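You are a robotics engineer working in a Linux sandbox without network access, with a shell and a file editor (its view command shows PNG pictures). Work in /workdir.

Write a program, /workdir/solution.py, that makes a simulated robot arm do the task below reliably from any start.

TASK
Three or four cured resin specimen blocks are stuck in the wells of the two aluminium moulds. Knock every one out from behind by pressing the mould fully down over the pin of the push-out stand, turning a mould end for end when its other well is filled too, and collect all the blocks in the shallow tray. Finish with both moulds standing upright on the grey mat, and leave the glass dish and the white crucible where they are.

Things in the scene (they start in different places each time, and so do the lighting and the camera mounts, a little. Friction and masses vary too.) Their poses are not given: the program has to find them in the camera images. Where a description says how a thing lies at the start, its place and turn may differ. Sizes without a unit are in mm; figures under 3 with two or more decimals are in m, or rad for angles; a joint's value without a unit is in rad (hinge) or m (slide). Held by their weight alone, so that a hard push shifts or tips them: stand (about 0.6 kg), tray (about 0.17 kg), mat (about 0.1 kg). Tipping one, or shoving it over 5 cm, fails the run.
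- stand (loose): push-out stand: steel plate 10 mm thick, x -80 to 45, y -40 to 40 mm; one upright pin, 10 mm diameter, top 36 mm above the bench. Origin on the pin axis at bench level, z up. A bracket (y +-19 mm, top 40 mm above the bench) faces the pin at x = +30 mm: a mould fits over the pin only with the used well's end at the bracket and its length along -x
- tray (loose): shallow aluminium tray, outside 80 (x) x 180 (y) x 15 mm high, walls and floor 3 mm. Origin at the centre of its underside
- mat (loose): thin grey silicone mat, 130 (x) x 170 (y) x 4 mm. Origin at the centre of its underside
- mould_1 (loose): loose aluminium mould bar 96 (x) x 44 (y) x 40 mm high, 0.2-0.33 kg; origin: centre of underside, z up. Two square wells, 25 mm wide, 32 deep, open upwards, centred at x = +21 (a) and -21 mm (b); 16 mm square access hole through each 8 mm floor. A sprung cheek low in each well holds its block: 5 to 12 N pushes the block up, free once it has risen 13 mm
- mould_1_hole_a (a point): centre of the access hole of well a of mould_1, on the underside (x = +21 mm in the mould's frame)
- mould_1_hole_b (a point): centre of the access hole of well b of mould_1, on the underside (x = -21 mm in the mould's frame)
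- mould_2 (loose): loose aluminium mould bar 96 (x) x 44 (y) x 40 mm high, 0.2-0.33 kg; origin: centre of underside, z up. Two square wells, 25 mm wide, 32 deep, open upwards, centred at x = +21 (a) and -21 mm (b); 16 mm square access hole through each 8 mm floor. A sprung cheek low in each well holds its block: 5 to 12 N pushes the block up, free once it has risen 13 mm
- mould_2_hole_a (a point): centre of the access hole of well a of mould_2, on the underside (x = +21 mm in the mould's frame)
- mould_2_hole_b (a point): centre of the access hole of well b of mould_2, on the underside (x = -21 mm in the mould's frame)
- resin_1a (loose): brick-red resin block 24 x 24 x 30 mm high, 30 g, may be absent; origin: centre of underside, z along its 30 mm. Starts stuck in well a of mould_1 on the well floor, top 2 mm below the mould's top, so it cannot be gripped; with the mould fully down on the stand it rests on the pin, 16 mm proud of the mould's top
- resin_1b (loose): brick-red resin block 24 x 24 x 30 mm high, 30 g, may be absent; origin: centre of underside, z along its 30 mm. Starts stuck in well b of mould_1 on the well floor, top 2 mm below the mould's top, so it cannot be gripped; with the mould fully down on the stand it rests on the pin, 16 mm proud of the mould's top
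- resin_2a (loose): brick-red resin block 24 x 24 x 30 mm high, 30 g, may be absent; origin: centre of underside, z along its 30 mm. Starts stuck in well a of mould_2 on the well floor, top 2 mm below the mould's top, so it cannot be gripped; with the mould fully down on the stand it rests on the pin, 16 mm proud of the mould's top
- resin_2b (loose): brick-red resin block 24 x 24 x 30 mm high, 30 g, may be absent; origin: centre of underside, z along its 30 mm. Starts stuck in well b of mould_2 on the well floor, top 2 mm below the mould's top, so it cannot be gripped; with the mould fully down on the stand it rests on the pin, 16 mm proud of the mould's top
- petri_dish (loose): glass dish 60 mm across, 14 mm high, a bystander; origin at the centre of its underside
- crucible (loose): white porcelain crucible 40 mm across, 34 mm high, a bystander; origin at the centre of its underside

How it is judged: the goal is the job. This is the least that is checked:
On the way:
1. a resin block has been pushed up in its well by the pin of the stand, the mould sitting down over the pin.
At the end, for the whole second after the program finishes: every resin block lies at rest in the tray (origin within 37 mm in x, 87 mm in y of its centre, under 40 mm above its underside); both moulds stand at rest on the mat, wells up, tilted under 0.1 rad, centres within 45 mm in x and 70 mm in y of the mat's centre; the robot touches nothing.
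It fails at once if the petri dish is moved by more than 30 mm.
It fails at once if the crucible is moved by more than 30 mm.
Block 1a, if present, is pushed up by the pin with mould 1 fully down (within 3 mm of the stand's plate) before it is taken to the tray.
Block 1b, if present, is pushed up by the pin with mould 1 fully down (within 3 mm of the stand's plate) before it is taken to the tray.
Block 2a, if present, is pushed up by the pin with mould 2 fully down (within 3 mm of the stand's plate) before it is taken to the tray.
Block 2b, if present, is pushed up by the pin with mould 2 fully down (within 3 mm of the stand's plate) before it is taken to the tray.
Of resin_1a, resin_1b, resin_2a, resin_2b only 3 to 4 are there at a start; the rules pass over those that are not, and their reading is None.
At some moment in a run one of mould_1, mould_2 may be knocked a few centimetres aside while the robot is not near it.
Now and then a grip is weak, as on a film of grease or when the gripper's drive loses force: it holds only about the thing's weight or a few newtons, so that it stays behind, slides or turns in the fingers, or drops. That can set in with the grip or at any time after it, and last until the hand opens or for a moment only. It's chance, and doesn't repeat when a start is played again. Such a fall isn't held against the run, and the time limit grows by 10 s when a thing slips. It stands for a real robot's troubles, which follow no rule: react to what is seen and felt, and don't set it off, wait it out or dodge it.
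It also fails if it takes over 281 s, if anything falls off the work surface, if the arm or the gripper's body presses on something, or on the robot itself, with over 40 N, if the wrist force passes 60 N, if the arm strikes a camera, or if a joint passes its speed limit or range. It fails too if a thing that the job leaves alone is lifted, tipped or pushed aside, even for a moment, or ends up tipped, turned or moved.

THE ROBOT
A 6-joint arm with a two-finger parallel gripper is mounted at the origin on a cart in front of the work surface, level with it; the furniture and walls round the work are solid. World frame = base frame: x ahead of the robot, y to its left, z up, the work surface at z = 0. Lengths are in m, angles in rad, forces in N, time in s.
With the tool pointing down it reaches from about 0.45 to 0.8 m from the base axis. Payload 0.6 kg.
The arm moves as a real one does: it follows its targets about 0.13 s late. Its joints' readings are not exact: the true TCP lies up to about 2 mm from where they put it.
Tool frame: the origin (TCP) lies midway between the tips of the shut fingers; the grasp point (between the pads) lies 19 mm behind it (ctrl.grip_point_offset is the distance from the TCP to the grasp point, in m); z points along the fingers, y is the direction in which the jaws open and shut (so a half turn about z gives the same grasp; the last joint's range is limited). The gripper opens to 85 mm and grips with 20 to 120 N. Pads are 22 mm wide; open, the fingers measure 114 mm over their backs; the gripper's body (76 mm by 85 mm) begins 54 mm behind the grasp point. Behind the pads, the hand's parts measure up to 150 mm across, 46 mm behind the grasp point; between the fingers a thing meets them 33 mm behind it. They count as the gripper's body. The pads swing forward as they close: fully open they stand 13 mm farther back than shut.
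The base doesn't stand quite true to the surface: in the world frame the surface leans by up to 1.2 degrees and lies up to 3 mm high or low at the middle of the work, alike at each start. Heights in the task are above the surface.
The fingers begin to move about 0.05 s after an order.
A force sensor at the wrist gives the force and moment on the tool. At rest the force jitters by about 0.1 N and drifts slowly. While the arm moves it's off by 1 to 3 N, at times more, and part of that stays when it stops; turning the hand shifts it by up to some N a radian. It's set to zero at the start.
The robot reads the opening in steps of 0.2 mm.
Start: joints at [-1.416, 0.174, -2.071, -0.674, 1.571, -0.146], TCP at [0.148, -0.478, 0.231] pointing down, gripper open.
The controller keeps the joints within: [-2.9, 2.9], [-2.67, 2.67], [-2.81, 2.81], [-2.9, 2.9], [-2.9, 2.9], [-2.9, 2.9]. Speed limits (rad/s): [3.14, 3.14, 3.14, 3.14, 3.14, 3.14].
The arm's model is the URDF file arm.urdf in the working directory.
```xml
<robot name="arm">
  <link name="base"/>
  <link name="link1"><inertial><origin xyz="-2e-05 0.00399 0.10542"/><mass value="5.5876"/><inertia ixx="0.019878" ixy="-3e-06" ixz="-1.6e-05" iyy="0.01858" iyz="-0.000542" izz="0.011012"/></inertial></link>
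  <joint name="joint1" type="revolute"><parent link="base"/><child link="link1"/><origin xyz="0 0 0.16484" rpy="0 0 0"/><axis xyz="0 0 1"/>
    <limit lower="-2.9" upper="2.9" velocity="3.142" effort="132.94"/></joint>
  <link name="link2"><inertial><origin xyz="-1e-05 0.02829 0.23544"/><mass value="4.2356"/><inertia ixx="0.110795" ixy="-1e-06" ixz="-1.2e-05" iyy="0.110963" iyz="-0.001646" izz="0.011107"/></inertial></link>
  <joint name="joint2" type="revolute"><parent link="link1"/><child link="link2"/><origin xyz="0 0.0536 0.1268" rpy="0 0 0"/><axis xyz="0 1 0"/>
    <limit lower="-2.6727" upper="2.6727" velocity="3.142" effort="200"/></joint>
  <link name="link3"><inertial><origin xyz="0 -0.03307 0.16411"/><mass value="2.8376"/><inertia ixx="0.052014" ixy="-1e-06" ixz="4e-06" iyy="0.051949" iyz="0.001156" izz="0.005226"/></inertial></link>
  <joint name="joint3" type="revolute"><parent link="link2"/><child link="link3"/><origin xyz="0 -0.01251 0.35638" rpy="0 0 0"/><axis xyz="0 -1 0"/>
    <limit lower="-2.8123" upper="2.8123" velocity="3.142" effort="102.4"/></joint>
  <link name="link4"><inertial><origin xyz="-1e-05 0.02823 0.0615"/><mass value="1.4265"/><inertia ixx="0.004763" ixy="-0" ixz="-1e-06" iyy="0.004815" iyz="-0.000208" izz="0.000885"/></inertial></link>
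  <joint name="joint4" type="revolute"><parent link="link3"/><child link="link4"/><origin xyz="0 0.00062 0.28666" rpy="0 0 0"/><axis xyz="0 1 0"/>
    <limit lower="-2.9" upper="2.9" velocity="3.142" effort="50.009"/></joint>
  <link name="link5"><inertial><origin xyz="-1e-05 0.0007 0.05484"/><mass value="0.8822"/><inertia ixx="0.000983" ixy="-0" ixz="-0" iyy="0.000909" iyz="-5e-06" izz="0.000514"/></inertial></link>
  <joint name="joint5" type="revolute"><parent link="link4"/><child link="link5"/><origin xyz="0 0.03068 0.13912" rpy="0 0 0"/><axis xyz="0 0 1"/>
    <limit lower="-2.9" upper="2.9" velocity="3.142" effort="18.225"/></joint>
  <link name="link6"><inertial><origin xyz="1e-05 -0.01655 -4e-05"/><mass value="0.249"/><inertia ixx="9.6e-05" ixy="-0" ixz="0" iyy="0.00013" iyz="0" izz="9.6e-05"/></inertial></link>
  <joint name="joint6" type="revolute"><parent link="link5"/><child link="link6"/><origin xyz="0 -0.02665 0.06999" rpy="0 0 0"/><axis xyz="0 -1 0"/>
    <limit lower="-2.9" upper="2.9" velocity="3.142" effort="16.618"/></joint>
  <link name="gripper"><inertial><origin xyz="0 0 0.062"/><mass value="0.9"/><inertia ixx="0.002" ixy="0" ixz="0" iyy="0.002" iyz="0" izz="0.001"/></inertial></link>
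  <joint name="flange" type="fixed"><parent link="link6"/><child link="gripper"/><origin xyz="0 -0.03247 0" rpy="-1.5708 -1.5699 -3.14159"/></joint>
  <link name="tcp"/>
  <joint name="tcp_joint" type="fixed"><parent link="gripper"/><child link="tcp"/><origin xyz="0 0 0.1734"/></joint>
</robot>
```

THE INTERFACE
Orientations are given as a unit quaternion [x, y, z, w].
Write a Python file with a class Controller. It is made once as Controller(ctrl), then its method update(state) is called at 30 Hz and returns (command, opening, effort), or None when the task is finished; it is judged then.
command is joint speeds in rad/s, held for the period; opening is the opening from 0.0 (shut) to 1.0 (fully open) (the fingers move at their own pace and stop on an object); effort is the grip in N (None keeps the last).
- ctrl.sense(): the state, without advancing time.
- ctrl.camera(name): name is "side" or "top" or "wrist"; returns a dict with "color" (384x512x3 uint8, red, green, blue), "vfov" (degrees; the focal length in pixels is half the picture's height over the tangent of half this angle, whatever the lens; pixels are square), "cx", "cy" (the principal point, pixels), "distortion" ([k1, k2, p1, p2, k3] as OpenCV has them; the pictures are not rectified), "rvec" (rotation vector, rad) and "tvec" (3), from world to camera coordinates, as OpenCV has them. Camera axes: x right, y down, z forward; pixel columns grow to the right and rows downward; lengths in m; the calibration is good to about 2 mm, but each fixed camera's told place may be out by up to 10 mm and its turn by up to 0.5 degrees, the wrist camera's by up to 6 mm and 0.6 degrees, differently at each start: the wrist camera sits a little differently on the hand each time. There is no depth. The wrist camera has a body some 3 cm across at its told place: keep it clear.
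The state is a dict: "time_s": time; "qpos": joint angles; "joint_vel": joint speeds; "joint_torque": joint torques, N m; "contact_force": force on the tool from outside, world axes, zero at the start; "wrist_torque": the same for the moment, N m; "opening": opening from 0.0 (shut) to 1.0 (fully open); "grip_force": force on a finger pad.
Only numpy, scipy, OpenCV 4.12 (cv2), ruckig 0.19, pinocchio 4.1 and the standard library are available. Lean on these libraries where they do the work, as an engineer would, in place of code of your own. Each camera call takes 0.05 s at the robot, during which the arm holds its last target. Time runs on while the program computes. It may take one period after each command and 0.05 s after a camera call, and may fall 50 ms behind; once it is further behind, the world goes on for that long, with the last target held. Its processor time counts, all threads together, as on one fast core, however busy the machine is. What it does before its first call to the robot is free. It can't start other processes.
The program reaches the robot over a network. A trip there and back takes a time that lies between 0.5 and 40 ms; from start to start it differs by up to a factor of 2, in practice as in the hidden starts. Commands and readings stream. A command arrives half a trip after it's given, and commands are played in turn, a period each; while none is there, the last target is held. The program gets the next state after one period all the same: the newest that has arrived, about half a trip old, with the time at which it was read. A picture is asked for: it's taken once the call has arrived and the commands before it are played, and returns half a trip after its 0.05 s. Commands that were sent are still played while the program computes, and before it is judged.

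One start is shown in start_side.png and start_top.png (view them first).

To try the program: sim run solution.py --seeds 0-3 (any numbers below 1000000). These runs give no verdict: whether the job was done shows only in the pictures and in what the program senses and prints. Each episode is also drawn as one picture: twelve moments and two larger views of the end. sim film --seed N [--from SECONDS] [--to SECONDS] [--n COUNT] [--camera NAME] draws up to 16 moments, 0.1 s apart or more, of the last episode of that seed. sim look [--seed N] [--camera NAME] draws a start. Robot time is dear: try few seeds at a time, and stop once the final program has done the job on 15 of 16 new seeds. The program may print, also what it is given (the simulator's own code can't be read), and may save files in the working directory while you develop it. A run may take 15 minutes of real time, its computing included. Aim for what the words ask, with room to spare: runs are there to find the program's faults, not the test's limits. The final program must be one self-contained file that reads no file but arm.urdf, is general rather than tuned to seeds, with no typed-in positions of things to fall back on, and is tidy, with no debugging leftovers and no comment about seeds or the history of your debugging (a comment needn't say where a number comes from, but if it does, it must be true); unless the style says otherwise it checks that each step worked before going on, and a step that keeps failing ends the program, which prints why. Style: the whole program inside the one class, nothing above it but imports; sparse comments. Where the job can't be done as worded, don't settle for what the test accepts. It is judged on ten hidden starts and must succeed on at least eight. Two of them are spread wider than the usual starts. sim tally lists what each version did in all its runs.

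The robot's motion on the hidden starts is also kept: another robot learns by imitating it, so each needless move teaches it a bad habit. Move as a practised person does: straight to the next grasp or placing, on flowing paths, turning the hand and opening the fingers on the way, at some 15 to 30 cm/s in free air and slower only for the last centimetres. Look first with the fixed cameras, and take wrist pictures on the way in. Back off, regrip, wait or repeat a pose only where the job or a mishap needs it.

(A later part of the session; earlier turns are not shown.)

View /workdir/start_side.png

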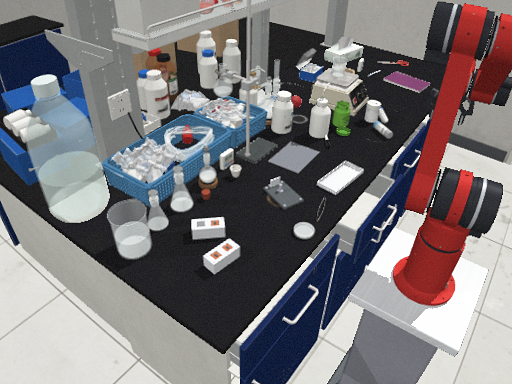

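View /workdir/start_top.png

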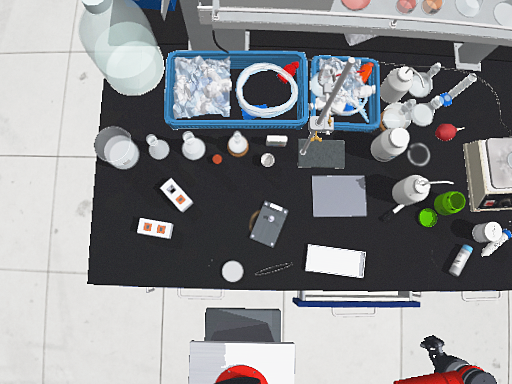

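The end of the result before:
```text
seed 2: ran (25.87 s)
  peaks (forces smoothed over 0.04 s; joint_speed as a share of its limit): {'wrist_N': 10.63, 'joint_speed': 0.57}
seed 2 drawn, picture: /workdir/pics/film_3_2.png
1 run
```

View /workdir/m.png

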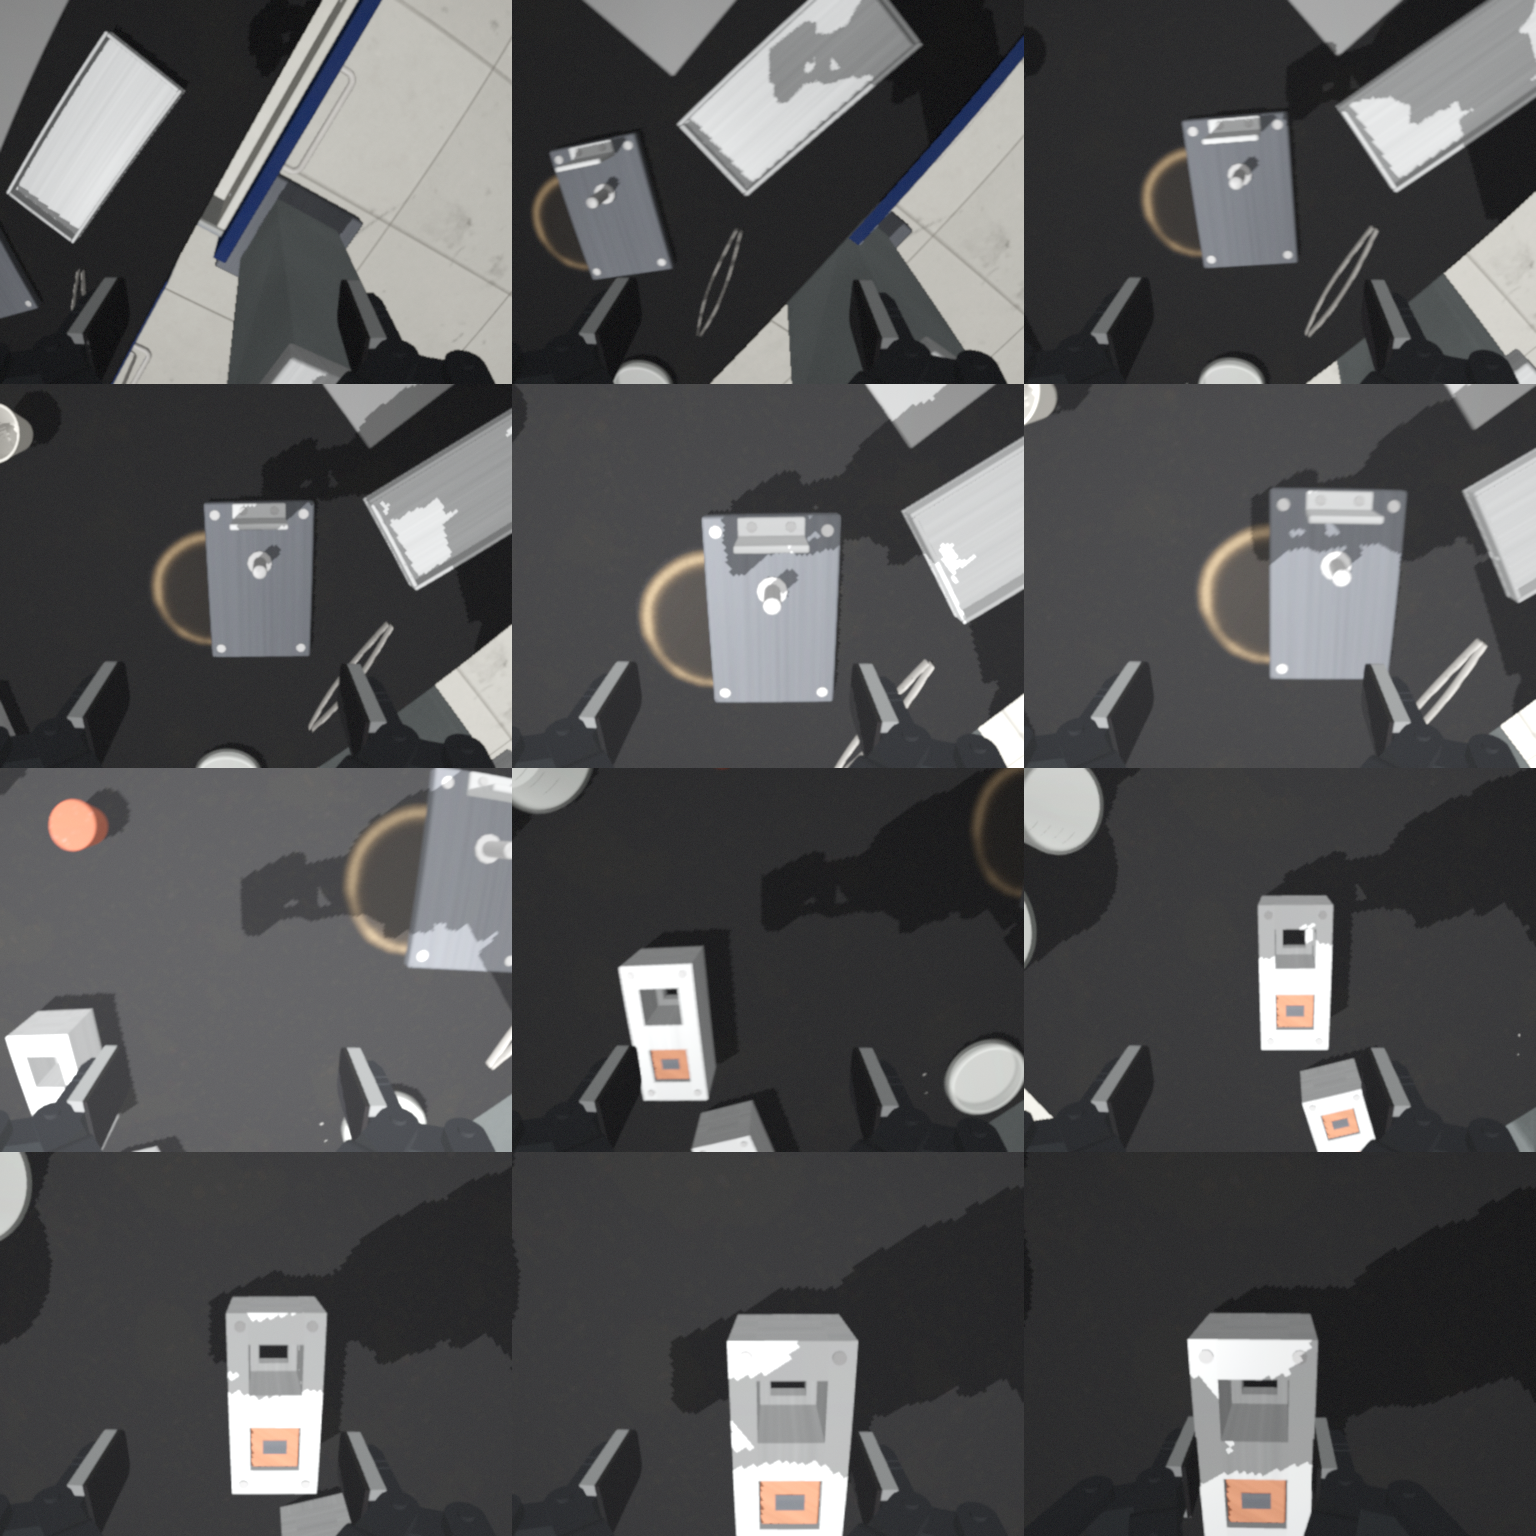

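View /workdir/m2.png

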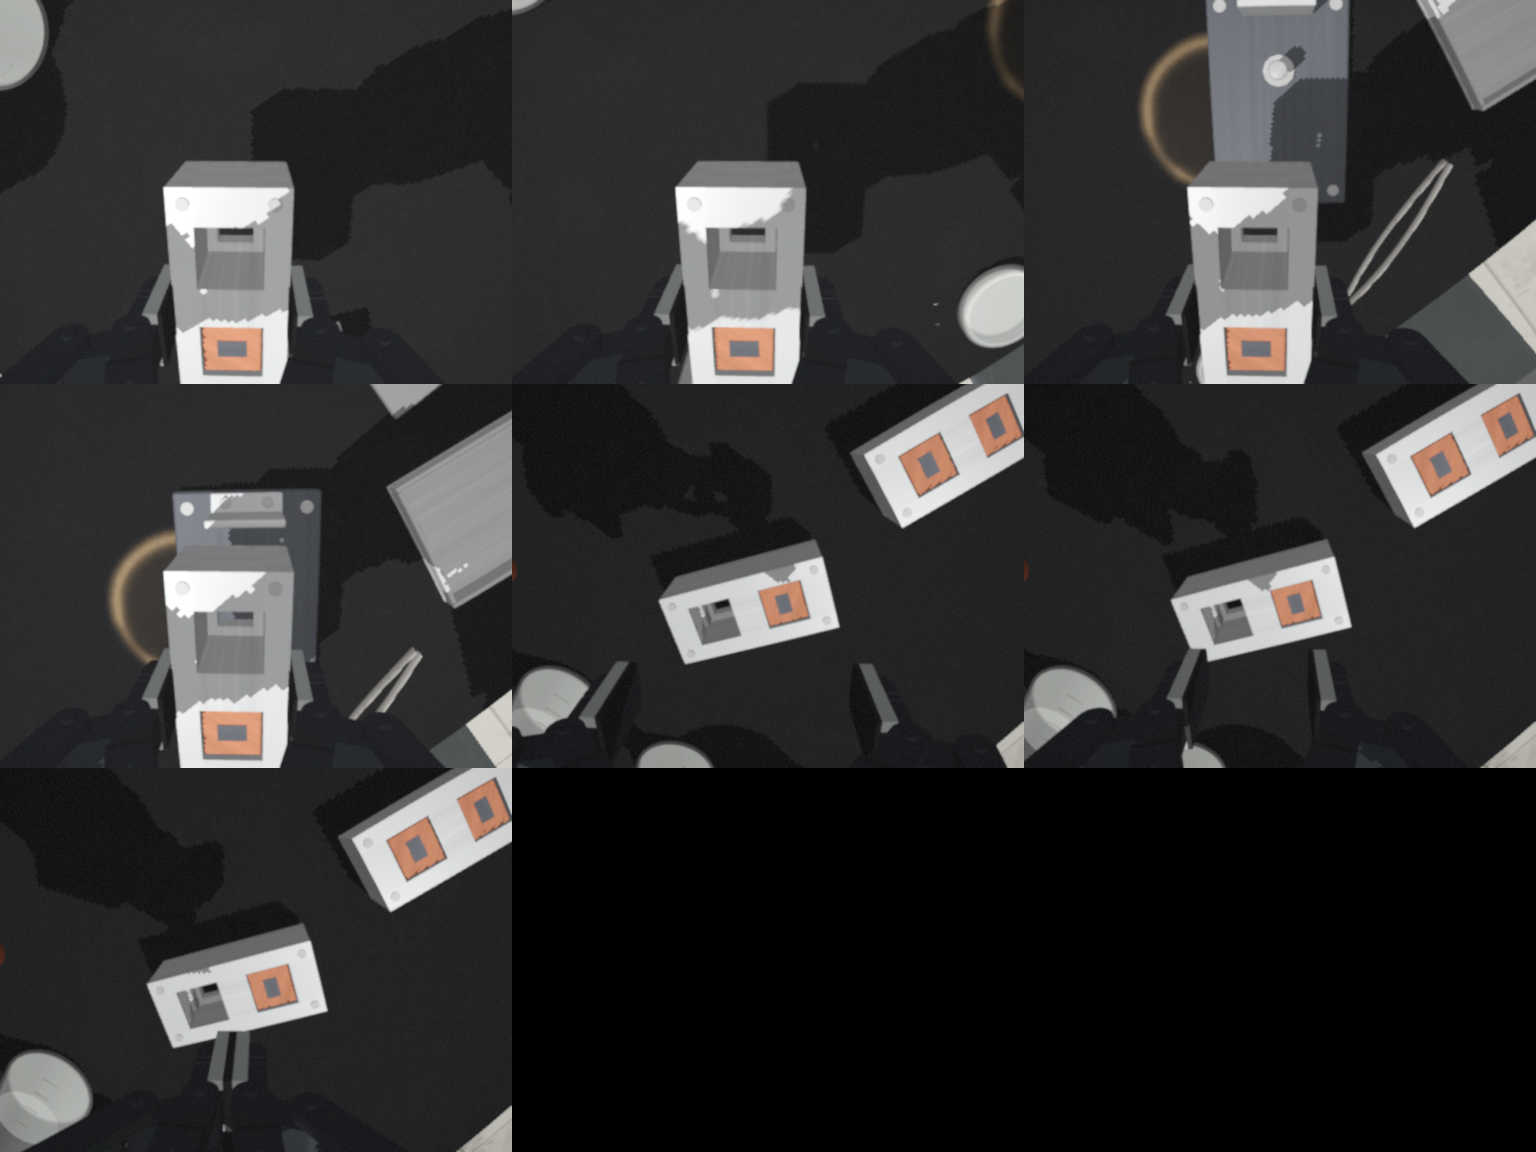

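```bash
cd /workdir; cat > dev/a1.py <<'E'
import pickle,glob,numpy as np,cv2,pinocchio as pin
np.set_printoptions(precision=4,suppress=True,linewidth=200)
m=pin.buildModelFromUrdf('arm.urdf');D=m.createData();fid=m.getFrameId('tcp')
def fk(q):
    pin.framesForwardKinematics(m,D,q);return D.oMf[fid].homogeneous.copy()
l,P=pickle.load(open('data/probe1.pkl','rb'))
for i,s in enumerate(l):
    if i%8==0 or 545<i<640 and i%2==0: print(i,f"{s['time_s']:.2f}",s['p'][:3],((fk(s['qpos'])[:3,3]-s['p'][:3])*1e3).round(1),((s['qpos']-s['qc'])*1e3).round(1),s['contact_force'].round(1),s['wrist_torque'].round(2),round(s['opening']*85,1),round(s['grip_force'],1))
for c in P:
    E=np.eye(4);E[:3,:3]=cv2.Rodrigues(c['rvec'])[0];E[:3,3]=c['tvec'];W=np.linalg.inv(E)
    print(c['st']['time_s'],c['after']['time_s'],(np.linalg.inv(fk(c['st']['qpos']))@W)[:3,3],(np.linalg.inv(fk(c['after']['qpos']))@W)[:3,3],[k for k in c])
E
python dev/a1.py; python -c "import matplotlib; print(matplotlib.__version__)"
```

```text
0 0.00 [ 0.1469 -0.4727  0.2262] [0. 0. 0.] [ 0.   2.3 16.5 28.7 -0.   0. ] [0. 0. 0.] [-0.  0.  0.] 85.1 0.0
8 0.27 [ 0.1492 -0.4703  0.224 ] [-1.9 -5.3  5.2] [-5.5 -0.8 15.5  8.5 -0.   8.9] [ 0.3 -0.7 -0.1] [ 0.01 -0.01  0.01] 85.1 0.0
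16 0.53 [ 0.1903 -0.4283  0.2113] [-28.  -33.9  11.4] [-73.5  25.8  74.8  36.7  -0.3 -26.9] [-0.5 -1.1 -0.1] [-0.03  0.07  0.01] 85.1 0.0
24 0.80 [ 0.2506 -0.3618  0.1985] [-32.6 -42.9  11.9] [-104.7   17.4   67.8   37.3   -0.   -59.3] [-0.5 -0.2  2.3] [0.02 0.   0.01] 85.1 0.0
32 1.07 [ 0.311  -0.2951  0.1857] [-31.7 -42.9  12.2] [-117.2  -12.2   36.7   34.7    0.   -72.4] [ 0.1 -1.4  0.9] [ 0.01 -0.   -0.  ] 85.1 0.0
40 1.38 [ 0.3713 -0.2284  0.173 ] [-29.9 -42.1  13.2] [-118.5  -41.7    2.4   26.6   -0.   -74.1] [-0.3 -1.5 -2.1] [-0.02  0.04 -0.01] 85.1 0.0
48 1.65 [ 0.4317 -0.1618  0.1602] [-30.6 -41.5  12.3] [-114.6  -61.4  -34.7   12.3    0.2  -70. ] [-0.3  0.4 -0.3] [ 0.01  0.01 -0.  ] 85.1 0.0
56 1.97 [ 0.4869 -0.1031  0.1474] [-24.9 -32.7  12. ] [-82.4 -64.6 -56.   -5.3   0.2 -38.1] [0.2 1.1 0.3] [0.   0.01 0.  ] 85.1 0.0
64 2.29 [ 0.5  -0.09  0.14] [ 2.1 -4.   6.6] [ -6.4 -11.4   2.   -0.6   0.5   6.2] [ 1.3  1.1 -0.4] [ 0.05 -0.04  0.  ] 85.1 0.0
72 2.56 [ 0.5  -0.09  0.14] [ 5.1 -2.2  4.7] [-1.  -1.   8.7 -5.1  0.3  0.2] [ 0.2  0.3 -0.3] [ 0.02  0.01 -0.01] 85.1 0.0
80 2.83 [ 0.5  -0.09  0.14] [ 5.2 -1.9  4.6] [-0.4 -0.5  9.1 -5.   0.1  0. ] [ 0.1  0.2 -0.3] [ 0.02  0.01 -0.  ] 85.1 0.0
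88 3.14 [ 0.5    -0.09    0.1182] [ 7.2 -2.3 23.7] [  0.1 -53.6  26.1  59.3   0.1  -0. ] [ 0.3 -0.3  1.4] [ 0.01 -0.    0.  ] 85.1 0.0
96 3.41 [ 0.5    -0.09    0.0822] [ 6.3 -2.1 21.5] [  0.  -55.7  18.5  59.1   0.1  -0. ] [-0.4  0.7  0.3] [ 0.01  0.01 -0.01] 85.1 0.0
104 3.67 [ 0.5  -0.09  0.08] [ 6.  -1.9  4.3] [ 0.  -0.8 11.1 -2.3  0.1 -0. ] [-0.  -0.3  0.3] [0.   0.01 0.01] 85.1 0.0
112 3.94 [ 0.5  -0.09  0.08] [ 6.  -2.   4.5] [ 0.  -0.7  9.9 -5.1  0.1 -0. ] [0.3 0.5 0.5] [ 0.01  0.01 -0.01] 85.1 0.0
120 4.26 [ 0.5033 -0.0854  0.0826] [ 2.4 -6.4  1.6] [-10.5   5.3  -0.3 -20.5  -0.1  -1.5] [ 0.3 -0.   0.5] [-0.01  0.03  0.  ] 85.1 0.0
128 4.53 [ 0.5136 -0.0374  0.0893] [ -0.3 -34.2  -0.2] [-64.9  10.2  -0.9 -25.4  -0.3 -51.5] [-1.7 -0.5  1.2] [-0.05  0.01  0.  ] 85.1 0.0
136 4.84 [0.5239 0.0293 0.096 ] [ -0.4 -37.9  -0.2] [-72.5   3.7 -16.4 -33.4  -0.1 -61.5] [ 0.6  2.7 -0.4] [0.03 0.02 0.  ] 85.1 0.0
144 5.11 [0.5342 0.0959 0.1027] [ -0.6 -38.1  -0. ] [-71.1  -5.1 -35.1 -43.3  -0.2 -60.5] [ 0.5 -1.5 -2.1] [0.   0.02 0.  ] 85.1 0.0
152 5.42 [0.5444 0.1626 0.1094] [ -0.9 -37.    0.5] [-65.4 -15.2 -52.2 -50.8  -0.1 -54.6] [-0.5  1.7  0. ] [ 0.01  0.01 -0.  ] 85.1 0.0
160 5.74 [0.5547 0.2183 0.1161] [ -1.3 -26.2   0. ] [-42.9 -16.7 -52.6 -47.9  -0.3 -31.3] [ 1.2 -1.4  0. ] [-0.04  0.01 -0.  ] 85.1 0.0
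168 6.01 [0.56  0.228 0.12 ] [ 2.6 -0.3  2.9] [ -1.6  -1.5  -2.9 -14.7   0.1   0.9] [-0.   1.  -0.3] [ 0.05 -0.    0.  ] 85.1 0.0
176 6.28 [0.56  0.228 0.12 ] [4.8 1.  4.3] [-0.4 -0.1  7.8 -5.3 -0.1  0.4] [ 0.3  0.1 -0.2] [0.01 0.01 0.  ] 85.1 0.0
184 6.60 [0.56   0.228  0.1197] [5.2 1.2 5. ] [-0.4 -0.8  9.2 -4.3 -0.1  0.1] [-0.1  0.  -0.3] [ 0.01  0.   -0.01] 85.1 0.0
192 6.87 [0.56   0.228  0.0926] [ 7.   1.9 27. ] [ -0.  -49.2  21.2  50.8  -0.1   0. ] [0.8 0.7 2.3] [ 0.   -0.   -0.01] 85.1 0.0
200 7.13 [0.56   0.228  0.0609] [ 5.2  1.3 17.3] [ -0.1 -33.4  11.9  33.3  -0.2   0. ] [ 1.9  0.6 -0.1] [-0.    0.02  0.  ] 85.1 0.0
208 7.40 [0.56  0.228 0.06 ] [5.9 1.6 5. ] [-0.  -0.8 10.3 -4.1 -0.1 -0. ] [0.  0.7 0. ] [-0.01  0.01 -0.01] 85.1 0.0
216 7.67 [0.56  0.228 0.06 ] [5.9 1.6 5. ] [-0.  -0.7  9.8 -5.1  0.   0. ] [ 0.1  0.6 -0. ] [ 0.    0.02 -0.  ] 85.1 0.0
224 7.98 [0.56   0.228  0.0523] [ 5.8  1.6 12. ] [  0.  -18.9   9.3  12.7   0.   -0.1] [-0.1  0.4  0.4] [ 0.01  0.02 -0.  ] 85.1 0.0
232 8.25 [0.56   0.228  0.0224] [ 4.7  1.3 18.9] [  0.1 -40.6   3.5  32.    0.   -0.1] [ 0.2  1.  -0.2] [-0.01  0.01 -0.  ] 85.1 0.0
240 8.52 [0.56  0.228 0.02 ] [5.  1.4 3.8] [ 0.1 -0.4  8.7 -3.5  0.1 -0.1] [ 0.3 -0.  -0. ] [ 0.01  0.   -0.  ] 85.1 0.0
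248 8.78 [0.56  0.228 0.02 ] [5.9 1.7 4.6] [ 0.1 -0.5  9.7 -5.3  0.1 -0.1] [ 0.2  0.2 -0.2] [ 0.02 -0.   -0.  ] 85.1 0.0
256 9.10 [0.56  0.228 0.02 ] [5.8 1.5 4.5] [-0.1 -0.6  9.5 -5.3  0.1 -0.1] [-0.2  0.3  0. ] [-0.    0.03 -0.  ] 75.1 0.0
264 9.37 [0.56  0.228 0.02 ] [6.4 1.9 5. ] [ 0.1 -0.5 10.3 -6.5  0.4 -0.1] [1.5 1.6 0.2] [ 0.13 -0.18 -0.  ] 42.9 42.8
272 9.63 [0.56  0.228 0.02 ] [6.1 1.8 4.6] [ 0.1 -0.3  9.8 -6.1  0.1 -0.1] [-0.5  0.3  1.8] [-0.05  0.15 -0.01] 42.9 43.2
280 9.90 [0.56  0.228 0.02 ] [6.1 1.7 4.6] [ 0.1 -0.2  9.8 -6.2  0.1 -0. ] [-0.8  0.3  2.6] [-0.08  0.22 -0.01] 42.9 43.3
288 10.22 [0.56   0.228  0.0317] [ 5.6  1.6 -7.1] [  0.   29.9  13.1 -31.3   0.1  -0.1] [1.2 0.5 0.1] [ 0.03 -0.15  0.01] 42.9 43.0
296 10.48 [0.56   0.228  0.0726] [  4.6   1.3 -19.7] [  0.   59.3   8.1 -62.6   0.1  -0.1] [-0.4  0.6 -2.7] [ 0.02 -0.03 -0.  ] 42.9 42.7
304 10.75 [0.56  0.228 0.08 ] [4.7 1.4 2.5] [  0.1   3.7   6.8 -10.7   0.1  -0.1] [ 0.5  0.6 -2.4] [0.01 0.01 0.  ] 42.9 42.7
312 11.02 [0.56  0.228 0.08 ] [4.6 1.3 3.2] [ 0.   1.3  8.2 -5.   0.1 -0.1] [-0.   0.  -2.8] [0.01 0.01 0.  ] 42.9 42.7
320 11.33 [0.559  0.227  0.0805] [6.2 2.5 3.8] [ 1.2  3.4 14.2 -3.   0.1 -3.7] [-0.1  0.3 -2.8] [-0.    0.01 -0.  ] 42.9 42.7
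328 11.60 [0.5372 0.1916 0.0823] [19.5 28.3  3.9] [39.5 35.  96.1 45.2  0.5 24.4] [ 0.2  1.3 -3. ] [ 0.1  -0.01 -0.01] 42.9 42.7
336 11.87 [0.5119 0.1254 0.0841] [21.1 39.8  4.1] [ 67.9  34.  101.7  51.3   0.2  53.3] [ 1.  -1.  -2.3] [ 0.01  0.03 -0.  ] 42.9 42.7
344 12.18 [0.4866 0.0587 0.086 ] [21.9 38.6  4.6] [76.8 24.8 84.8 41.6  0.3 62.7] [ 2.   0.6 -2.5] [-0.02  0.02 -0.  ] 42.9 42.7
352 12.45 [ 0.4614 -0.0071  0.0878] [22.5 37.1  4.7] [84.8 16.9 67.6 31.6  0.3 71. ] [ 0.5  0.3 -2.1] [ 0.01  0.04 -0.  ] 42.9 42.7
360 12.72 [ 0.4406 -0.0394  0.0897] [18.2 11.1  4.8] [34.   9.3 45.1 15.7 -0.3 22.3] [ 1.1 -1.3 -1.8] [-0.09  0.05  0.  ] 42.9 42.7
368 12.98 [ 0.44 -0.04  0.09] [ 7.1 -1.2  4.6] [ 1.5 -1.1 11.8 -4.3  0.1  0.6] [ 0.3 -0.1 -2.9] [ 0.    0.03 -0.  ] 42.9 42.7
376 13.25 [ 0.44 -0.04  0.09] [ 6.3 -1.2  4.2] [ 0.9 -1.2  9.9 -5.   0.1  0.1] [ 0.   0.5 -2.6] [ 0.01  0.03 -0.01] 42.9 42.7
384 13.57 [ 0.4477 -0.0477  0.085 ] [-1.7  6.   8.3] [ 11.9 -26.7 -17.5  -5.5   0.2  11.4] [-0.5  0.5 -2.5] [0.05 0.06 0.  ] 42.9 42.7
392 13.84 [ 0.481  -0.081   0.0732] [-12.6  16.7  10. ] [ 25.5 -42.7 -63.2 -34.6   0.1  25.2] [ 0.1 -0.9 -2.9] [0.03 0.03 0.01] 42.9 42.7
400 14.11 [ 0.485 -0.085  0.07 ] [ 4.1 -1.3  3.3] [ 0.2 -1.2  4.9 -6.6 -0.   1.6] [ 1.1 -0.1 -3. ] [-0.02  0.   -0.01] 42.9 42.7
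408 14.38 [ 0.485 -0.085  0.07 ] [ 5.3 -1.6  3.5] [ 0.2  0.1  8.5 -5.5  0.1 -0. ] [ 0.2  0.4 -2.9] [ 0.02  0.02 -0.  ] 42.9 42.7
416 14.69 [ 0.4872 -0.0826  0.07  ] [ 3.3 -4.1  3.6] [ -5.9  -1.5   2.8 -10.    0.1   1. ] [ 0.3  0.6 -2.8] [ 0.02  0.03 -0.  ] 42.9 42.7
424 14.96 [ 0.5003 -0.0406  0.07  ] [ -1.5 -31.8   4.1] [-62.4  -4.4  -5.2 -16.3  -0.3 -48.2] [-1.5 -2.1 -2.2] [-0.1   0.03 -0.  ] 42.9 42.7
432 15.22 [0.5135 0.0259 0.07  ] [ -1.6 -39.1   3.8] [-76.8  -8.2 -19.4 -25.6   0.1 -65.1] [ 0.9  0.9 -2.3] [0.01 0.02 0.01] 42.9 42.7
440 15.49 [0.5267 0.0926 0.07  ] [ -1.8 -38.2   3.7] [-72.7 -14.  -37.7 -37.5   0.1 -61.7] [-0.8  0.4 -1.8] [ 0.01  0.01 -0.01] 42.9 42.7
448 15.76 [0.5399 0.1593 0.07  ] [ -2.3 -37.5   3.4] [-67.  -20.6 -55.4 -47.6   0.1 -56.1] [ 0.4  2.4 -1.3] [ 0.    0.02 -0.  ] 42.9 42.7
456 16.02 [0.5531 0.2166 0.07  ] [ -3.1 -28.1   3.1] [-45.9 -23.1 -59.8 -48.5   0.3 -35.7] [ 1.3  0.5 -2.3] [ 0.06  0.01 -0.  ] 42.9 42.7
464 16.29 [0.56  0.228 0.07 ] [ 1.7 -0.3  2.9] [ -1.4  -3.1  -4.9 -13.4   0.5   0.9] [ 0.9  1.6 -2.9] [ 0.11 -0.02  0.  ] 42.9 42.7
472 16.56 [0.56   0.228  0.0493] [ 5.4  1.6 21.2] [  0.2 -42.8   8.6  36.2   0.2   0.4] [-0.  -0.3 -1.6] [ 0.01  0.02 -0.01] 42.9 42.7
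480 16.82 [0.56   0.228  0.0243] [ 4.   1.1 12.3] [  0.  -24.8   5.2  21.    0.1   0.2] [-0.8  0.1 -2.9] [-0.    0.02 -0.  ] 42.9 42.7
488 17.09 [0.56  0.228 0.024] [6.  1.7 4.8] [ 0.1 -0.8 10.  -5.   0.1  0.1] [ 0.2  0.8 -2.4] [ 0.    0.   -0.01] 42.9 42.7
496 17.36 [0.56  0.228 0.024] [6.  1.7 4.7] [ 0.1 -0.6  9.9 -5.1  0.1 -0. ] [-0.2  0.8 -2.8] [ 0.    0.03 -0.01] 42.9 42.7
504 17.62 [0.56   0.228  0.0228] [5.8 1.7 5.2] [ 0.1 -2.3  9.5 -3.4  0.1 -0. ] [ 0.2  0.1 -2.7] [ 0.01  0.01 -0.  ] 42.9 42.7
512 17.89 [0.56   0.228  0.0215] [5.6 1.6 4.9] [ 0.1 -2.1  9.  -3.4  0.1 -0. ] [-0.1  0.4 -2.9] [ 0.01  0.02 -0.  ] 42.9 42.7
520 18.16 [0.56   0.228  0.0202] [5.3 1.5 4.7] [ 0.1 -2.1  8.5 -3.4 -0.  -0. ] [ 0.5  0.4 -2.5] [ 0.01  0.02 -0.  ] 42.9 42.7
528 18.43 [0.56   0.228  0.0188] [6.3 1.7 5.8] [ 0.1 -3.   9.4 -4.5 -0.1 -0. ] [-0.9  0.5  2.1] [-0.11  0.27 -0.01] 42.9 43.2
536 18.69 [0.56   0.228  0.0175] [7.4 2.  7.1] [ 0.1 -4.1 10.6 -5.8 -0.3  0. ] [-1.7 -0.3  8.5] [-0.26  0.64 -0.02] 42.9 44.0
544 18.96 [0.56   0.228  0.0173] [8.1 2.2 7.3] [ 0.1 -3.  11.6 -8.3 -0.3 -0. ] [-2.3  0.1 10.5] [-0.3   0.78 -0.02] 42.9 44.3
546 19.02 [0.56   0.228  0.0173] [8.1 2.2 7.3] [ 0.1 -3.  11.6 -8.4 -0.3  0. ] [-2.5 -0.1 10.4] [-0.29  0.79 -0.02] 42.9 44.3
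548 19.09 [0.56   0.228  0.0173] [8.2 2.2 7.3] [ 0.1 -2.9 11.6 -8.4 -0.3  0. ] [-2.4 -0.1 10.4] [-0.3   0.79 -0.02] 42.9 44.3
550 19.16 [0.56   0.228  0.0173] [8.2 2.2 7.4] [ 0.1 -3.  11.6 -8.4 -0.3 -0. ] [-2.5  0.  10.3] [-0.3   0.8  -0.01] 42.9 44.3
552 19.23 [0.56   0.228  0.0173] [8.2 2.2 7.4] [ 0.1 -3.  11.6 -8.4 -0.3 -0. ] [-2.5  0.  10.5] [-0.29  0.79 -0.02] 42.9 44.3
554 19.29 [0.56   0.228  0.0173] [8.2 2.2 7.3] [ 0.1 -2.9 11.6 -8.4 -0.3  0. ] [-2.5 -0.1 10.4] [-0.3   0.79 -0.02] 42.9 44.3
556 19.36 [0.56   0.228  0.0173] [7.  1.9 5.6] [-0.  -1.1 10.7 -7.   0.  -0. ] [ 0.2  0.8 -0.6] [ 0.02 -0.   -0.  ] 48.8 0.0
558 19.43 [0.56   0.228  0.0173] [5.7 1.5 3.9] [-0.   0.8  9.8 -5.6  0.  -0. ] [-0.2  0.2 -1.3] [ 0.01  0.03 -0.  ] 58.6 0.0
560 19.49 [0.56   0.228  0.0173] [6.4 1.7 4.6] [-0.1  0.2 10.6 -6.3 -0.  -0. ] [0.5 0.5 0. ] [ 0.01 -0.01  0.01] 67.9 0.0
562 19.56 [0.56   0.228  0.0173] [6.  1.6 4.1] [-0.1  0.6 10.1 -5.9 -0.  -0. ] [ 0.1  0.5 -0.8] [-0.    0.01 -0.01] 77.0 0.0
564 19.62 [0.56   0.228  0.0173] [5.9 1.6 4.1] [-0.   0.6 10.  -5.8  0.  -0. ] [-0.2  0.2 -0.4] [ 0.01  0.01 -0.01] 84.5 0.0
566 19.69 [0.56   0.228  0.0173] [6.2 1.6 4.3] [-0.1  0.4 10.3 -6.  -0.  -0. ] [-0.1  0.3 -0. ] [ 0.   -0.   -0.01] 85.1 0.0
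568 19.76 [0.56   0.228  0.0173] [5.7 1.5 3.9] [-0.1  0.7  9.8 -5.5  0.  -0. ] [ 0.1  0.2 -0.1] [0.01 0.02 0.  ] 85.1 0.0
570 19.82 [0.56   0.228  0.0173] [5.7 1.5 4. ] [-0.   0.6  9.7 -5.5 -0.  -0. ] [ 0.2  0.5 -0. ] [0.01 0.02 0.  ] 85.1 0.0
572 19.89 [0.56   0.228  0.0173] [5.7 1.5 3.9] [-0.1  0.6  9.7 -5.5 -0.  -0. ] [-0.1  0.5 -0.3] [ 0.    0.   -0.01] 85.1 0.0
574 19.96 [0.56   0.228  0.0173] [5.6 1.5 3.9] [-0.   0.6  9.5 -5.5  0.  -0.1] [ 0.3  0.7 -0.3] [0.   0.01 0.  ] 85.1 0.0
576 20.02 [0.56   0.228  0.0173] [5.6 1.5 3.8] [-0.1  0.6  9.5 -5.3 -0.  -0. ] [ 0.3  0.6 -0.1] [ 0.01  0.01 -0.  ] 85.1 0.0
578 20.09 [0.56   0.228  0.0173] [5.5 1.4 3.8] [-0.1  0.6  9.4 -5.2 -0.  -0.1] [ 0.1  0.5 -0.3] [ 0.02  0.01 -0.  ] 85.1 0.0
580 20.16 [0.56   0.228  0.0173] [5.5 1.5 3.8] [-0.1  0.6  9.4 -5.2  0.  -0. ] [ 0.1  0.5 -0.3] [ 0.01  0.   -0.01] 85.1 0.0
582 20.23 [0.56   0.228  0.0173] [5.5 1.4 3.8] [-0.1  0.6  9.4 -5.2 -0.  -0. ] [ 0.2  0.7 -0.5] [ 0.01  0.01 -0.01] 85.1 0.0
584 20.29 [0.56   0.228  0.0176] [5.5 1.5 3.5] [-0.   1.4  9.5 -5.9  0.  -0. ] [ 0.   0.4 -0.3] [ 0.01  0.01 -0.01] 85.1 0.0
586 20.36 [0.56   0.228  0.0197] [5.5 1.4 1.4] [ -0.1   6.9  10.3 -10.5  -0.   -0. ] [ 0.   0.4 -0.3] [ 0.02  0.01 -0.  ] 85.1 0.0
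588 20.43 [0.56  0.228 0.025] [ 5.2  1.4 -4.1] [ -0.1  20.9  12.1 -21.6  -0.   -0. ] [ 0.2  0.4 -0.2] [ 0.02 -0.01 -0.01] 85.1 0.0
590 20.49 [0.56   0.228  0.0339] [  4.1   1.  -12.4] [ -0.1  40.5  13.1 -36.7  -0.   -0. ] [ 0.1  1.1 -1.3] [ 0.    0.02 -0.  ] 85.1 0.0
592 20.56 [0.56  0.228 0.046] [  3.8   1.  -20.1] [ -0.1  59.8  13.3 -54.6  -0.   -0. ] [ 0.1  0.8 -1.4] [ 0.    0.02 -0.  ] 85.1 0.0
594 20.62 [0.56   0.228  0.0597] [  4.3   1.1 -25.2] [ -0.1  73.4  12.2 -70.8  -0.   -0. ] [-0.6  1.4 -1.7] [0.01 0.01 0.  ] 85.1 0.0
596 20.69 [0.56   0.228  0.0733] [  4.8   1.2 -27.1] [ -0.1  78.5   9.4 -80.4  -0.   -0. ] [ 1.6  1.7 -2.1] [ 0.02 -0.    0.  ] 85.1 0.0
598 20.76 [0.56  0.228 0.085] [  5.1   1.4 -25.4] [ -0.1  73.8   6.1 -80.4   0.   -0. ] [0.9 1.9 0.5] [ 0.  0. -0.] 85.1 0.0
600 20.82 [0.56   0.228  0.0933] [  5.5   1.4 -19.8] [ -0.1  59.9   3.8 -70.6  -0.   -0.1] [-1.4  0.5  0.9] [ 0. -0. -0.] 85.1 0.0
602 20.89 [0.56   0.228  0.0981] [  5.4   1.5 -12.4] [  0.   41.2   3.  -53.8  -0.   -0. ] [-0.1 -0.7  0.2] [-0.    0.01 -0.  ] 85.1 0.0
604 20.96 [0.56   0.228  0.0998] [ 5.5  1.5 -4.5] [ -0.   22.3   4.4 -34.7  -0.   -0.1] [ 1.2 -0.7  1. ] [0.01 0.01 0.  ] 85.1 0.0
606 21.02 [0.56  0.228 0.1  ] [5.7 1.5 1.5] [ -0.    8.3   6.4 -19.5   0.   -0. ] [0.5 1.9 1.8] [ 0.01  0.01 -0.  ] 85.1 0.0
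608 21.09 [0.56  0.228 0.1  ] [5.4 1.5 3.9] [ -0.    2.1   7.5 -11.    0.   -2. ] [0.3 0.9 0.4] [ 0.01  0.01 -0.  ] 85.1 0.0
610 21.16 [0.56  0.228 0.1  ] [4.7 1.2 3.7] [ -0.1   1.    7.4  -7.   -0.  -15.8] [-0.2  0.4 -0.5] [-0.01  0.02  0.01] 85.1 0.0
612 21.23 [0.56  0.228 0.1  ] [4.3 1.1 3.2] [ -0.1   1.2   7.3  -5.4  -0.  -47.2] [-0.9  0.8 -0.2] [ 0.01  0.02 -0.01] 85.1 0.0
614 21.29 [0.56  0.228 0.1  ] [4.6 1.2 3.5] [ -0.1   1.    7.9  -5.3  -0.  -89.6] [0.2 1.  0. ] [ 0.01  0.01 -0.01] 85.1 0.0
616 21.36 [0.56  0.228 0.1  ] [4.8 1.3 3.7] [  -0.1    1.     8.4   -5.3   -0.  -137.7] [-0.3  0.8  0.4] [0.01 0.01 0.  ] 85.1 0.0
618 21.43 [0.56  0.228 0.1  ] [4.7 1.2 3.6] [  -0.1    1.1    8.3   -5.2   -0.  -187.4] [0.3 0.5 0.2] [0.01 0.01 0.01] 85.1 0.0
620 21.49 [0.56  0.228 0.1  ] [4.7 1.2 3.6] [  -0.1    1.     8.4   -5.1   -0.  -230.8] [ 0.5 -0.3 -0.6] [0.01 0.02 0.01] 85.1 0.0
622 21.56 [0.56  0.228 0.1  ] [4.7 1.3 3.6] [  -0.1    1.     8.4   -5.1    0.  -257.7] [ 0.1  0.  -0.4] [0.01 0.01 0.01] 85.1 0.0
624 21.62 [0.56  0.228 0.1  ] [4.7 1.2 3.6] [  -0.1    1.1    8.4   -5.1   -0.  -270. ] [-1.3  1.1 -0.3] [0.01 0.02 0.01] 85.1 0.0
626 21.69 [0.56  0.228 0.1  ] [4.7 1.2 3.6] [  -0.1    1.     8.4   -5.1   -0.  -274.9] [-1.1 -0.6  1.5] [ 0.01  0.01 -0.  ] 85.1 0.0
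628 21.76 [0.56  0.228 0.1  ] [4.7 1.3 3.6] [  -0.1    1.1    8.4   -5.1    0.  -276.8] [ 0.2 -1.3  0.1] [0.   0.01 0.01] 85.1 0.0
630 21.82 [0.56  0.228 0.1  ] [4.7 1.2 3.6] [  -0.1    1.1    8.4   -5.1    0.  -277.5] [ 0.7 -1.8 -0.4] [ 0.01 -0.    0.01] 85.1 0.0
632 21.89 [0.56  0.228 0.1  ] [4.7 1.3 3.6] [  -0.     1.     8.4   -5.1   -0.  -277.8] [ 1.2 -2.2  1.4] [0.01 0.01 0.01] 85.1 0.0
634 21.96 [0.56  0.228 0.1  ] [4.7 1.3 3.6] [  -0.1    1.     8.4   -5.1   -0.  -277.8] [-0.4 -1.8  0.1] [ 0.01  0.02 -0.  ] 85.1 0.0
636 22.02 [0.56  0.228 0.1  ] [4.7 1.2 3.6] [  -0.1    1.     8.4   -5.1   -0.  -277.9] [ 0.3 -2.   1.3] [0.01 0.   0.  ] 85.1 0.0
638 22.09 [0.56  0.228 0.1  ] [4.7 1.2 3.6] [  -0.1    1.     8.4   -5.1   -0.  -277.6] [ 0.5 -1.4  0.9] [0.01 0.02 0.  ] 85.1 0.0
640 22.16 [0.56  0.228 0.1  ] [4.7 1.2 3.6] [  -0.1    1.1    8.4   -5.1   -0.  -270.1] [-1.1 -1.3  1.2] [0.01 0.   0.02] 85.1 0.0
648 22.43 [0.56  0.228 0.1  ] [4.7 1.2 3.6] [  -0.1    1.     8.4   -5.1   -0.  -111.2] [-1.  -1.5  0. ] [ 0.   -0.    0.01] 85.1 0.0
656 22.69 [0.56  0.228 0.1  ] [4.7 1.2 3.6] [-0.1  1.1  8.5 -5.  -0.  -4.6] [-0.9 -0.8 -0.4] [0.01 0.   0.02] 85.1 0.0
664 22.96 [0.56  0.228 0.1  ] [5.2 1.4 4.4] [-0.1  0.2  9.1 -5.1 -0.  -0.2] [-1.2 -0.6 -0.2] [0.02 0.01 0.01] 85.1 0.0
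672 23.27 [0.56  0.228 0.1  ] [5.3 1.4 4.6] [-0.1 -0.   9.3 -5.1  0.  -0.1] [-1.1 -0.7  0.2] [0.02 0.   0.02] 75.1 0.0
680 23.54 [0.56  0.228 0.1  ] [5.3 1.4 4.6] [-0.1  0.   9.3 -5.  -0.  -0. ] [-1.2 -0.7  0.3] [0.02 0.   0.02] 42.5 0.0
688 23.81 [0.56  0.228 0.1  ] [5.3 1.4 4.6] [-0.1 -0.   9.3 -5.1  0.  -0. ] [-1.3 -0.8  0.4] [0.02 0.   0.03] 42.5 0.0
696 24.12 [0.56  0.228 0.1  ] [5.3 1.4 4.6] [-0.1 -0.   9.3 -5.1  0.  -0. ] [-0.8 -0.6  0.5] [0.02 0.01 0.03] 11.8 0.0
704 24.39 [0.56  0.228 0.1  ] [5.3 1.4 4.6] [-0.1 -0.   9.3 -5.1  0.  -0. ] [-1.  -0.7  0.3] [0.01 0.   0.02] 0.0 0.0
1.1333 1.1833 [ 0.0845  0.0115 -0.1433] [ 0.0891  0.029  -0.1453] ['color', 'vfov', 'cx', 'cy', 'distortion', 'rvec', 'tvec', 'st', 'after']
1.6833 1.7333 [ 0.0845  0.0115 -0.1433] [ 0.0868  0.0295 -0.1458] ['color', 'vfov', 'cx', 'cy', 'distortion', 'rvec', 'tvec', 'st', 'after']
2.0667 2.125 [ 0.0845  0.0115 -0.1433] [ 0.0845  0.0261 -0.1464] ['color', 'vfov', 'cx', 'cy', 'distortion', 'rvec', 'tvec', 'st', 'after']
2.825 2.875 [ 0.0845  0.0115 -0.1433] [ 0.0845  0.0116 -0.1433] ['color', 'vfov', 'cx', 'cy', 'distortion', 'rvec', 'tvec', 'st', 'after']
4.075 4.125 [ 0.0845  0.0115 -0.1433] [ 0.0845  0.0115 -0.1433] ['color', 'vfov', 'cx', 'cy', 'distortion', 'rvec', 'tvec', 'st', 'after']
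4.5917 4.6417 [ 0.0845  0.0115 -0.1433] [ 0.0903  0.0219 -0.142 ] ['color', 'vfov', 'cx', 'cy', 'distortion', 'rvec', 'tvec', 'st', 'after']
5.1417 5.1917 [ 0.0845  0.0115 -0.1433] [ 0.0906  0.023  -0.1416] ['color', 'vfov', 'cx', 'cy', 'distortion', 'rvec', 'tvec', 'st', 'after']
5.525 5.575 [ 0.0845  0.0115 -0.1433] [ 0.0904  0.0231 -0.1422] ['color', 'vfov', 'cx', 'cy', 'distortion', 'rvec', 'tvec', 'st', 'after']
6.5083 6.5667 [ 0.0845  0.0115 -0.1433] [ 0.0845  0.0116 -0.1432] ['color', 'vfov', 'cx', 'cy', 'distortion', 'rvec', 'tvec', 'st', 'after']
7.7667 7.8167 [ 0.0845  0.0115 -0.1433] [ 0.0845  0.0115 -0.1434] ['color', 'vfov', 'cx', 'cy', 'distortion', 'rvec', 'tvec', 'st', 'after']
8.9167 8.9667 [ 0.0845  0.0115 -0.1433] [ 0.0845  0.0116 -0.1431] ['color', 'vfov', 'cx', 'cy', 'distortion', 'rvec', 'tvec', 'st', 'after']
9.9667 10.0167 [ 0.0845  0.0115 -0.1433] [ 0.0845  0.0115 -0.1433] ['color', 'vfov', 'cx', 'cy', 'distortion', 'rvec', 'tvec', 'st', 'after']
11.2167 11.2667 [ 0.0845  0.0115 -0.1433] [ 0.0845  0.0115 -0.1431] ['color', 'vfov', 'cx', 'cy', 'distortion', 'rvec', 'tvec', 'st', 'after']
11.9 11.95 [ 0.0845  0.0115 -0.1433] [ 0.0806 -0.0017 -0.1427] ['color', 'vfov', 'cx', 'cy', 'distortion', 'rvec', 'tvec', 'st', 'after']
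13.35 13.4083 [ 0.0845  0.0115 -0.1433] [ 0.0845  0.0114 -0.1433] ['color', 'vfov', 'cx', 'cy', 'distortion', 'rvec', 'tvec', 'st', 'after']
14.5417 14.5917 [ 0.0845  0.0115 -0.1433] [ 0.0845  0.0115 -0.1432] ['color', 'vfov', 'cx', 'cy', 'distortion', 'rvec', 'tvec', 'st', 'after']
23.0917 23.1417 [ 0.0845  0.0115 -0.1433] [ 0.0845  0.0115 -0.1433] ['color', 'vfov', 'cx', 'cy', 'distortion', 'rvec', 'tvec', 'st', 'after']
23.8083 23.8583 [ 0.0845  0.0115 -0.1433] [ 0.0845  0.0115 -0.1433] ['color', 'vfov', 'cx', 'cy', 'distortion', 'rvec', 'tvec', 'st', 'after']
24.525 24.575 [ 0.0845  0.0115 -0.1433] [ 0.0845  0.0115 -0.1433] ['color', 'vfov', 'cx', 'cy', 'distortion', 'rvec', 'tvec', 'st', 'after']
Traceback (most recent call last):
  File "<string>", line 1, in <module>
    import matplotlib; print(matplotlib.__version__)
    ^^^^^^^^^^^^^^^^^
ModuleNotFoundError: No module named 'matplotlib'
```

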